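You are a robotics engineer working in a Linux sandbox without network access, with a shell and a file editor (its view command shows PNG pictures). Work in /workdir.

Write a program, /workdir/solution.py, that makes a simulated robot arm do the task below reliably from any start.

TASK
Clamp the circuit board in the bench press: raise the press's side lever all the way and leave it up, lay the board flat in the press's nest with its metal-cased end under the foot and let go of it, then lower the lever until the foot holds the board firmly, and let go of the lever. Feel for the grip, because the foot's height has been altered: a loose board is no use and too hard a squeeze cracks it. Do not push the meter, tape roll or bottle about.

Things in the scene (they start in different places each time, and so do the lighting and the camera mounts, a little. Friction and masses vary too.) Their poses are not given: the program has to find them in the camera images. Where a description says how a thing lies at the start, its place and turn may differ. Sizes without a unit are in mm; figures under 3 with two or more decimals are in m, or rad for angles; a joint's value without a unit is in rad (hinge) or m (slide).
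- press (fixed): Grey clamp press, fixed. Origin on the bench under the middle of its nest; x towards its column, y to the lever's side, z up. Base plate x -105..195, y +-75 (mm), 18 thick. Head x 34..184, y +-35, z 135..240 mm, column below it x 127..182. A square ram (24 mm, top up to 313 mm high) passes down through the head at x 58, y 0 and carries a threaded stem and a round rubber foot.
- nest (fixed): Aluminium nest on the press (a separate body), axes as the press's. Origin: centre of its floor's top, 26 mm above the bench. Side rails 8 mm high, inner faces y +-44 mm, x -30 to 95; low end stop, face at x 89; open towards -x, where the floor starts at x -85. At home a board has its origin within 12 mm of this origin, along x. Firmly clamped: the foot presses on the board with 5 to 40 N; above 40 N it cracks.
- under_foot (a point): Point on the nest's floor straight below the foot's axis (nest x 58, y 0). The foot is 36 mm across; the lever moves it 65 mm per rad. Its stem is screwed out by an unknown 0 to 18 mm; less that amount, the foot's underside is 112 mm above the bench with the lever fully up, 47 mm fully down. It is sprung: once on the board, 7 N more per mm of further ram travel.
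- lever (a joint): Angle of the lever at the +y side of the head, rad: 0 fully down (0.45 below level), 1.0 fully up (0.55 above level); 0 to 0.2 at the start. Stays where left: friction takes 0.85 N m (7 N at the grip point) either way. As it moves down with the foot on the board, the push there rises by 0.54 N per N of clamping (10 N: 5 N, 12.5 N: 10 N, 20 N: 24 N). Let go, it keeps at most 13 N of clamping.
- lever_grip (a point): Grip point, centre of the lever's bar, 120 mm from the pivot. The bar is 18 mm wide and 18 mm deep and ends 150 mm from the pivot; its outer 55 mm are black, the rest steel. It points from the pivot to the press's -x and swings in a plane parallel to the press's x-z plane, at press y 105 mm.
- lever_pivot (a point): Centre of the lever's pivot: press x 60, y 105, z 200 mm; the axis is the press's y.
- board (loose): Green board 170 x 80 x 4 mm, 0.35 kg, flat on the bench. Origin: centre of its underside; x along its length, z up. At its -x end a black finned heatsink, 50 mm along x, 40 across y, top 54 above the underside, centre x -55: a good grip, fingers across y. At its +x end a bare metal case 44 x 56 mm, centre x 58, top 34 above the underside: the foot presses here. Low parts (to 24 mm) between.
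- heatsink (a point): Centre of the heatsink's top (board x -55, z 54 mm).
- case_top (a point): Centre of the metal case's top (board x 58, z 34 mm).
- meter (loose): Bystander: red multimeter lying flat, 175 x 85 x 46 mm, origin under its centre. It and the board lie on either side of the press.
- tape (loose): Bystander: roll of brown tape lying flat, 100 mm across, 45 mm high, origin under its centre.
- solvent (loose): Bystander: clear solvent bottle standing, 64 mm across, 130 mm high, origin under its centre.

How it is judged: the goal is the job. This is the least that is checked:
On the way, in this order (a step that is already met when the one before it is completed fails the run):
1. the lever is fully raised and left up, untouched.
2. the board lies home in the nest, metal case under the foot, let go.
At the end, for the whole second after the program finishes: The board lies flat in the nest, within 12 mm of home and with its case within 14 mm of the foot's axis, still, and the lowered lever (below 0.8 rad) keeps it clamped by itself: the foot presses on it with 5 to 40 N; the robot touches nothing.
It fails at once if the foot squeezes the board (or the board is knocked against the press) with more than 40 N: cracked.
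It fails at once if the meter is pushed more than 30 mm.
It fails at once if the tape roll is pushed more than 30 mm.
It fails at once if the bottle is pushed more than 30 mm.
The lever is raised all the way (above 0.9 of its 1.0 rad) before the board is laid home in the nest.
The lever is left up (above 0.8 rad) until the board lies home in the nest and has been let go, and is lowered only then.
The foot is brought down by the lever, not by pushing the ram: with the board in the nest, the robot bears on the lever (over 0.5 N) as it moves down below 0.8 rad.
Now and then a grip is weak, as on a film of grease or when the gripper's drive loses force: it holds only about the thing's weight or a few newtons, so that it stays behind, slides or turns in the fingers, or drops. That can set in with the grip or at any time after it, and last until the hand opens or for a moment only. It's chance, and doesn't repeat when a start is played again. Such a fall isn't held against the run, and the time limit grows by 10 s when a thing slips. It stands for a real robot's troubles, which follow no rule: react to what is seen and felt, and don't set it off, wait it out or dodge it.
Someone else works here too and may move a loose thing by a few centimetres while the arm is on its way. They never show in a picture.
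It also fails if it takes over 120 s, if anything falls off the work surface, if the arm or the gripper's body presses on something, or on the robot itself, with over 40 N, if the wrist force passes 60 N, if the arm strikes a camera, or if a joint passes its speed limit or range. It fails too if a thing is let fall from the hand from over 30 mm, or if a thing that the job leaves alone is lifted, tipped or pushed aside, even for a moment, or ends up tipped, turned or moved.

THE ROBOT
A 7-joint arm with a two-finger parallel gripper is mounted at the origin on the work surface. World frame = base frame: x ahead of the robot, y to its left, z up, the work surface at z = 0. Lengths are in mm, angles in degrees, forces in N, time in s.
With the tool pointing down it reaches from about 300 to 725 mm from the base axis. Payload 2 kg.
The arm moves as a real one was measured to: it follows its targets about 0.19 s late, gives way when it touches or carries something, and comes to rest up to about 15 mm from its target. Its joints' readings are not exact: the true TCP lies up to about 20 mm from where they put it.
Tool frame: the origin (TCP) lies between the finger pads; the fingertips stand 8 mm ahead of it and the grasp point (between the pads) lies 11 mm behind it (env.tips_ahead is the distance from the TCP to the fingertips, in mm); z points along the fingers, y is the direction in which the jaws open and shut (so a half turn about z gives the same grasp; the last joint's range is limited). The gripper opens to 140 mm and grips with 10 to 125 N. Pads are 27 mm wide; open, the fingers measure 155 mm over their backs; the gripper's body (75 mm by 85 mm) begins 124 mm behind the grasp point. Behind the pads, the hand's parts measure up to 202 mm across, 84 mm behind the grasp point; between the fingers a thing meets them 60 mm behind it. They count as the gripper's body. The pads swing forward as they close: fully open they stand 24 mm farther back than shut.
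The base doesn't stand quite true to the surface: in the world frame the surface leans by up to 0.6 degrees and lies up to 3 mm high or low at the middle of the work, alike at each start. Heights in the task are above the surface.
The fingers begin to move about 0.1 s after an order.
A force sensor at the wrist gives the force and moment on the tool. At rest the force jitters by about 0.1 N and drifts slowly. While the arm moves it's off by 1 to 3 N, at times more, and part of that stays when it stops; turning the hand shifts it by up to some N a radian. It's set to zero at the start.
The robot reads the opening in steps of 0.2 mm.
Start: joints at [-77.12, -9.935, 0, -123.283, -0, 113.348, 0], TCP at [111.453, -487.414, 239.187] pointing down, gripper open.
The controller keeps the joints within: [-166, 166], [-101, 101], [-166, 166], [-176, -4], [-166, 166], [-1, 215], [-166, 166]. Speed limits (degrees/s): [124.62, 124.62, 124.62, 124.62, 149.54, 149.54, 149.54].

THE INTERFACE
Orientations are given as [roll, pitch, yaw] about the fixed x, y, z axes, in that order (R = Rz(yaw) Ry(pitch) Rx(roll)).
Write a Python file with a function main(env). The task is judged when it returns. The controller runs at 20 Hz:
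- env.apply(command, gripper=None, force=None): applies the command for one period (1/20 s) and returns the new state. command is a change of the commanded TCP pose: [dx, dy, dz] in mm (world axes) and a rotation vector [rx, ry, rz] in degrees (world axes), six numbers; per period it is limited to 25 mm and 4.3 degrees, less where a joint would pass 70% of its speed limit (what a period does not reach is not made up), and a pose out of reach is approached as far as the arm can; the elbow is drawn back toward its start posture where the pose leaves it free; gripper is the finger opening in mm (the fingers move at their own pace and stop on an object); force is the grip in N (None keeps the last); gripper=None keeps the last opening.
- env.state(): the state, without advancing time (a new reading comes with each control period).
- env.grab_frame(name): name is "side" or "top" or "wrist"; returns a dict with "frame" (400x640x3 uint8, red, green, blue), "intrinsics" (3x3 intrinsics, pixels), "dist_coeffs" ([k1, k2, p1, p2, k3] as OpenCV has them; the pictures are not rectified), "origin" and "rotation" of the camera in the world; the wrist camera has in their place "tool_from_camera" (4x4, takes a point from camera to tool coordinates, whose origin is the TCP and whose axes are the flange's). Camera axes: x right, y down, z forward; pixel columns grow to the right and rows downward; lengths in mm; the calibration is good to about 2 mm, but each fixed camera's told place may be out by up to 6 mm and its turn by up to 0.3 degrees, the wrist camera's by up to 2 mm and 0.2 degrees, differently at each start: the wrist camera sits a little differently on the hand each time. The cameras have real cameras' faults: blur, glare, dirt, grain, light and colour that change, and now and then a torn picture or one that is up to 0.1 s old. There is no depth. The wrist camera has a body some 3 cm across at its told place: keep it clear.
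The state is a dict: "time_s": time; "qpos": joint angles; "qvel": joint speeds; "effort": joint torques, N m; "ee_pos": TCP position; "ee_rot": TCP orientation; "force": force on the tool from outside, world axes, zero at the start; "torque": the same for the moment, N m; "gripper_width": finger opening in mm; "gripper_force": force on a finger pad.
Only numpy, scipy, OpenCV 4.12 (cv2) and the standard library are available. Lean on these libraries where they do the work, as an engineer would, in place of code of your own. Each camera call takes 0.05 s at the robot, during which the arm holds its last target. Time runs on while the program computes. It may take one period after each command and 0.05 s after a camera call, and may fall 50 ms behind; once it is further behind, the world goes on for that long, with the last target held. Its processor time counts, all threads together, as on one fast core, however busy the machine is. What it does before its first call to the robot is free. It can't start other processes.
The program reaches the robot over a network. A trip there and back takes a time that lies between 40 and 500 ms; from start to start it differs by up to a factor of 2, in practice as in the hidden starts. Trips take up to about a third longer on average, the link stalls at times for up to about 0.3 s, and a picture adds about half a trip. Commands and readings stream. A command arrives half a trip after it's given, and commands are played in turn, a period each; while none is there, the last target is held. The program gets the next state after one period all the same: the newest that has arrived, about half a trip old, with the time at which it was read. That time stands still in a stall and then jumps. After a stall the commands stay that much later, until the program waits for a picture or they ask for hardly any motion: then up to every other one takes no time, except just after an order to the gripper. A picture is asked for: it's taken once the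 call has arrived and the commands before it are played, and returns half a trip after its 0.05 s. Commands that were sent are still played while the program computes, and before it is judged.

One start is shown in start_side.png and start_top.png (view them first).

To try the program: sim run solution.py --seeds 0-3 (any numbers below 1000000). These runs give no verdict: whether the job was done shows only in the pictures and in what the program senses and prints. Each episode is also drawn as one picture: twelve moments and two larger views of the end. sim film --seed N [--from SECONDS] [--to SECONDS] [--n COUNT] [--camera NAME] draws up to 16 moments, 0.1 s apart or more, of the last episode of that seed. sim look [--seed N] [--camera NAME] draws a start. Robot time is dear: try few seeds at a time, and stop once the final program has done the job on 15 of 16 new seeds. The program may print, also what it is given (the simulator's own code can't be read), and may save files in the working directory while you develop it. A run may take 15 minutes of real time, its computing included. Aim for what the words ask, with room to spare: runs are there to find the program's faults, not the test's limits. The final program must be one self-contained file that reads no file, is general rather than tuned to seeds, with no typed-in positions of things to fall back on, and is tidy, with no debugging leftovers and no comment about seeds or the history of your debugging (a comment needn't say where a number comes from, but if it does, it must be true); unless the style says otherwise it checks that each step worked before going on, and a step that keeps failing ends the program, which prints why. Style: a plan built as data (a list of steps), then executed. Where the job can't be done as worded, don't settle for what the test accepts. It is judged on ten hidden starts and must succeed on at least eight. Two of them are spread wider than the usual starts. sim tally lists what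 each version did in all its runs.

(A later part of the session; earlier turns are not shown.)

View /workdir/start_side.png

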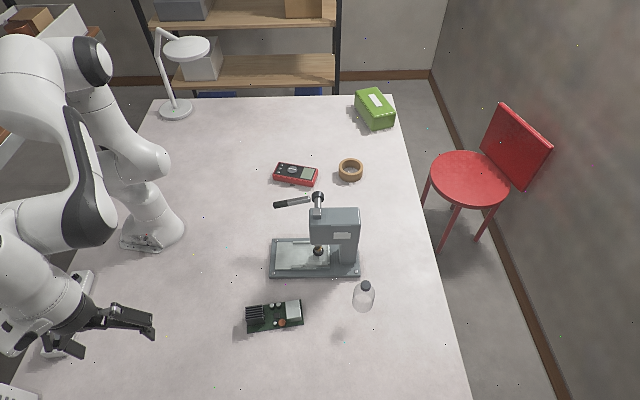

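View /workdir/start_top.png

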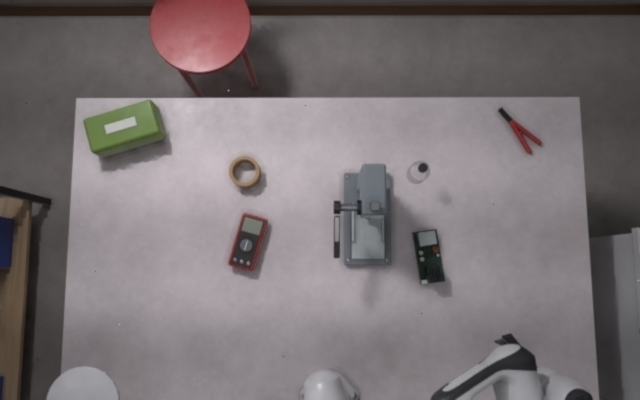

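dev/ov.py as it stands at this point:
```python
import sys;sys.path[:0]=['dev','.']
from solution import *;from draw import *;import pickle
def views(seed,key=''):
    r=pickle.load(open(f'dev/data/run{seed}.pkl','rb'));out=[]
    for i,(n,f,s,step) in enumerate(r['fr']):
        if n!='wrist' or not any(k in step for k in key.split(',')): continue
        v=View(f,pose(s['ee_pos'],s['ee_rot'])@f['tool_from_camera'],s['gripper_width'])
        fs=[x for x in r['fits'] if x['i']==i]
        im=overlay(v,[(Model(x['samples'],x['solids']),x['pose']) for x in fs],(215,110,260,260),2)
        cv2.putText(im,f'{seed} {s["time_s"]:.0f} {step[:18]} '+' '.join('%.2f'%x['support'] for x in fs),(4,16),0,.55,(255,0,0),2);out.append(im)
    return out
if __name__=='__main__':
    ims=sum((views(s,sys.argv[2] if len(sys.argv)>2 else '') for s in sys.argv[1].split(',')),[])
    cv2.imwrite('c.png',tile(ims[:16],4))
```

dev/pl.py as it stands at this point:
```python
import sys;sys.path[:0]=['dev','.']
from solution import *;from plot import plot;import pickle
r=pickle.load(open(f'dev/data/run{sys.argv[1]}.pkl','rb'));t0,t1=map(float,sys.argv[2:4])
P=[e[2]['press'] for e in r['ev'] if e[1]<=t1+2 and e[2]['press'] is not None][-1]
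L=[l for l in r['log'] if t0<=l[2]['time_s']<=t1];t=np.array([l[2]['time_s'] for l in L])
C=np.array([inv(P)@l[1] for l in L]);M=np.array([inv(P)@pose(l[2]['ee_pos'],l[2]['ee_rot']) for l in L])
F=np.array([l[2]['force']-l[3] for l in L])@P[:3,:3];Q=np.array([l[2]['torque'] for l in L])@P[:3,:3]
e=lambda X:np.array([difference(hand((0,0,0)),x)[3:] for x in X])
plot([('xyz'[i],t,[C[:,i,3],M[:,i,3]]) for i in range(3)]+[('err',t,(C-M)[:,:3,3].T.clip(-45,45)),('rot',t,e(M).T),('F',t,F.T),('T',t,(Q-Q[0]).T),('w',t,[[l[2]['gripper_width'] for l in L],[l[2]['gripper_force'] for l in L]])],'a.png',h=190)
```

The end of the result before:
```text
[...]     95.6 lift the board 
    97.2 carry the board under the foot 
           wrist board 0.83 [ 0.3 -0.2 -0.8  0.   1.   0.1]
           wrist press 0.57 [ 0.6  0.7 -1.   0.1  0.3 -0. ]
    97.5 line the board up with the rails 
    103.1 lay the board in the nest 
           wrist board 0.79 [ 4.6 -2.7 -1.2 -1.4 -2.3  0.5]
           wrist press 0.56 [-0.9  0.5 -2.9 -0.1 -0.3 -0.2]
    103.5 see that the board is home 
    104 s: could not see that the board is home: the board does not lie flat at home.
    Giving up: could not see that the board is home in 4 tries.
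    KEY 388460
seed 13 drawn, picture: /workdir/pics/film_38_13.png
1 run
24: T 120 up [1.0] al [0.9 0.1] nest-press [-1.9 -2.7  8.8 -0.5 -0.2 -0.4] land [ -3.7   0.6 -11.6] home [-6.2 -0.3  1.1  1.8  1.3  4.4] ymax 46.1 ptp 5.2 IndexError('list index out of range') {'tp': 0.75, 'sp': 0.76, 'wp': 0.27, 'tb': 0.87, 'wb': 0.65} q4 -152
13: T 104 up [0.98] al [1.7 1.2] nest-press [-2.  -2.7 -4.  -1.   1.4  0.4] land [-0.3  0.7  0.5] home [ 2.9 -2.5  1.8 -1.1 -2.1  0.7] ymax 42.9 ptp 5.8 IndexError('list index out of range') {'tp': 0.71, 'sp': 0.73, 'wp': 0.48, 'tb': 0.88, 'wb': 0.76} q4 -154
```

```bash
cd /workdir; python3 - <<'E'
import sys;sys.path.insert(0,'dev')
from ov import *
a=views(24,'line,home,look at the b');b=views(13,'line,home,look at the b')
cv2.imwrite('c.png',tile(a[:3]+a[4:6]+a[7:10]+b[1:5],4))
E
python3 dev/pl.py 24 38 66
```

View /workdir/c.png

View /workdir/a.png

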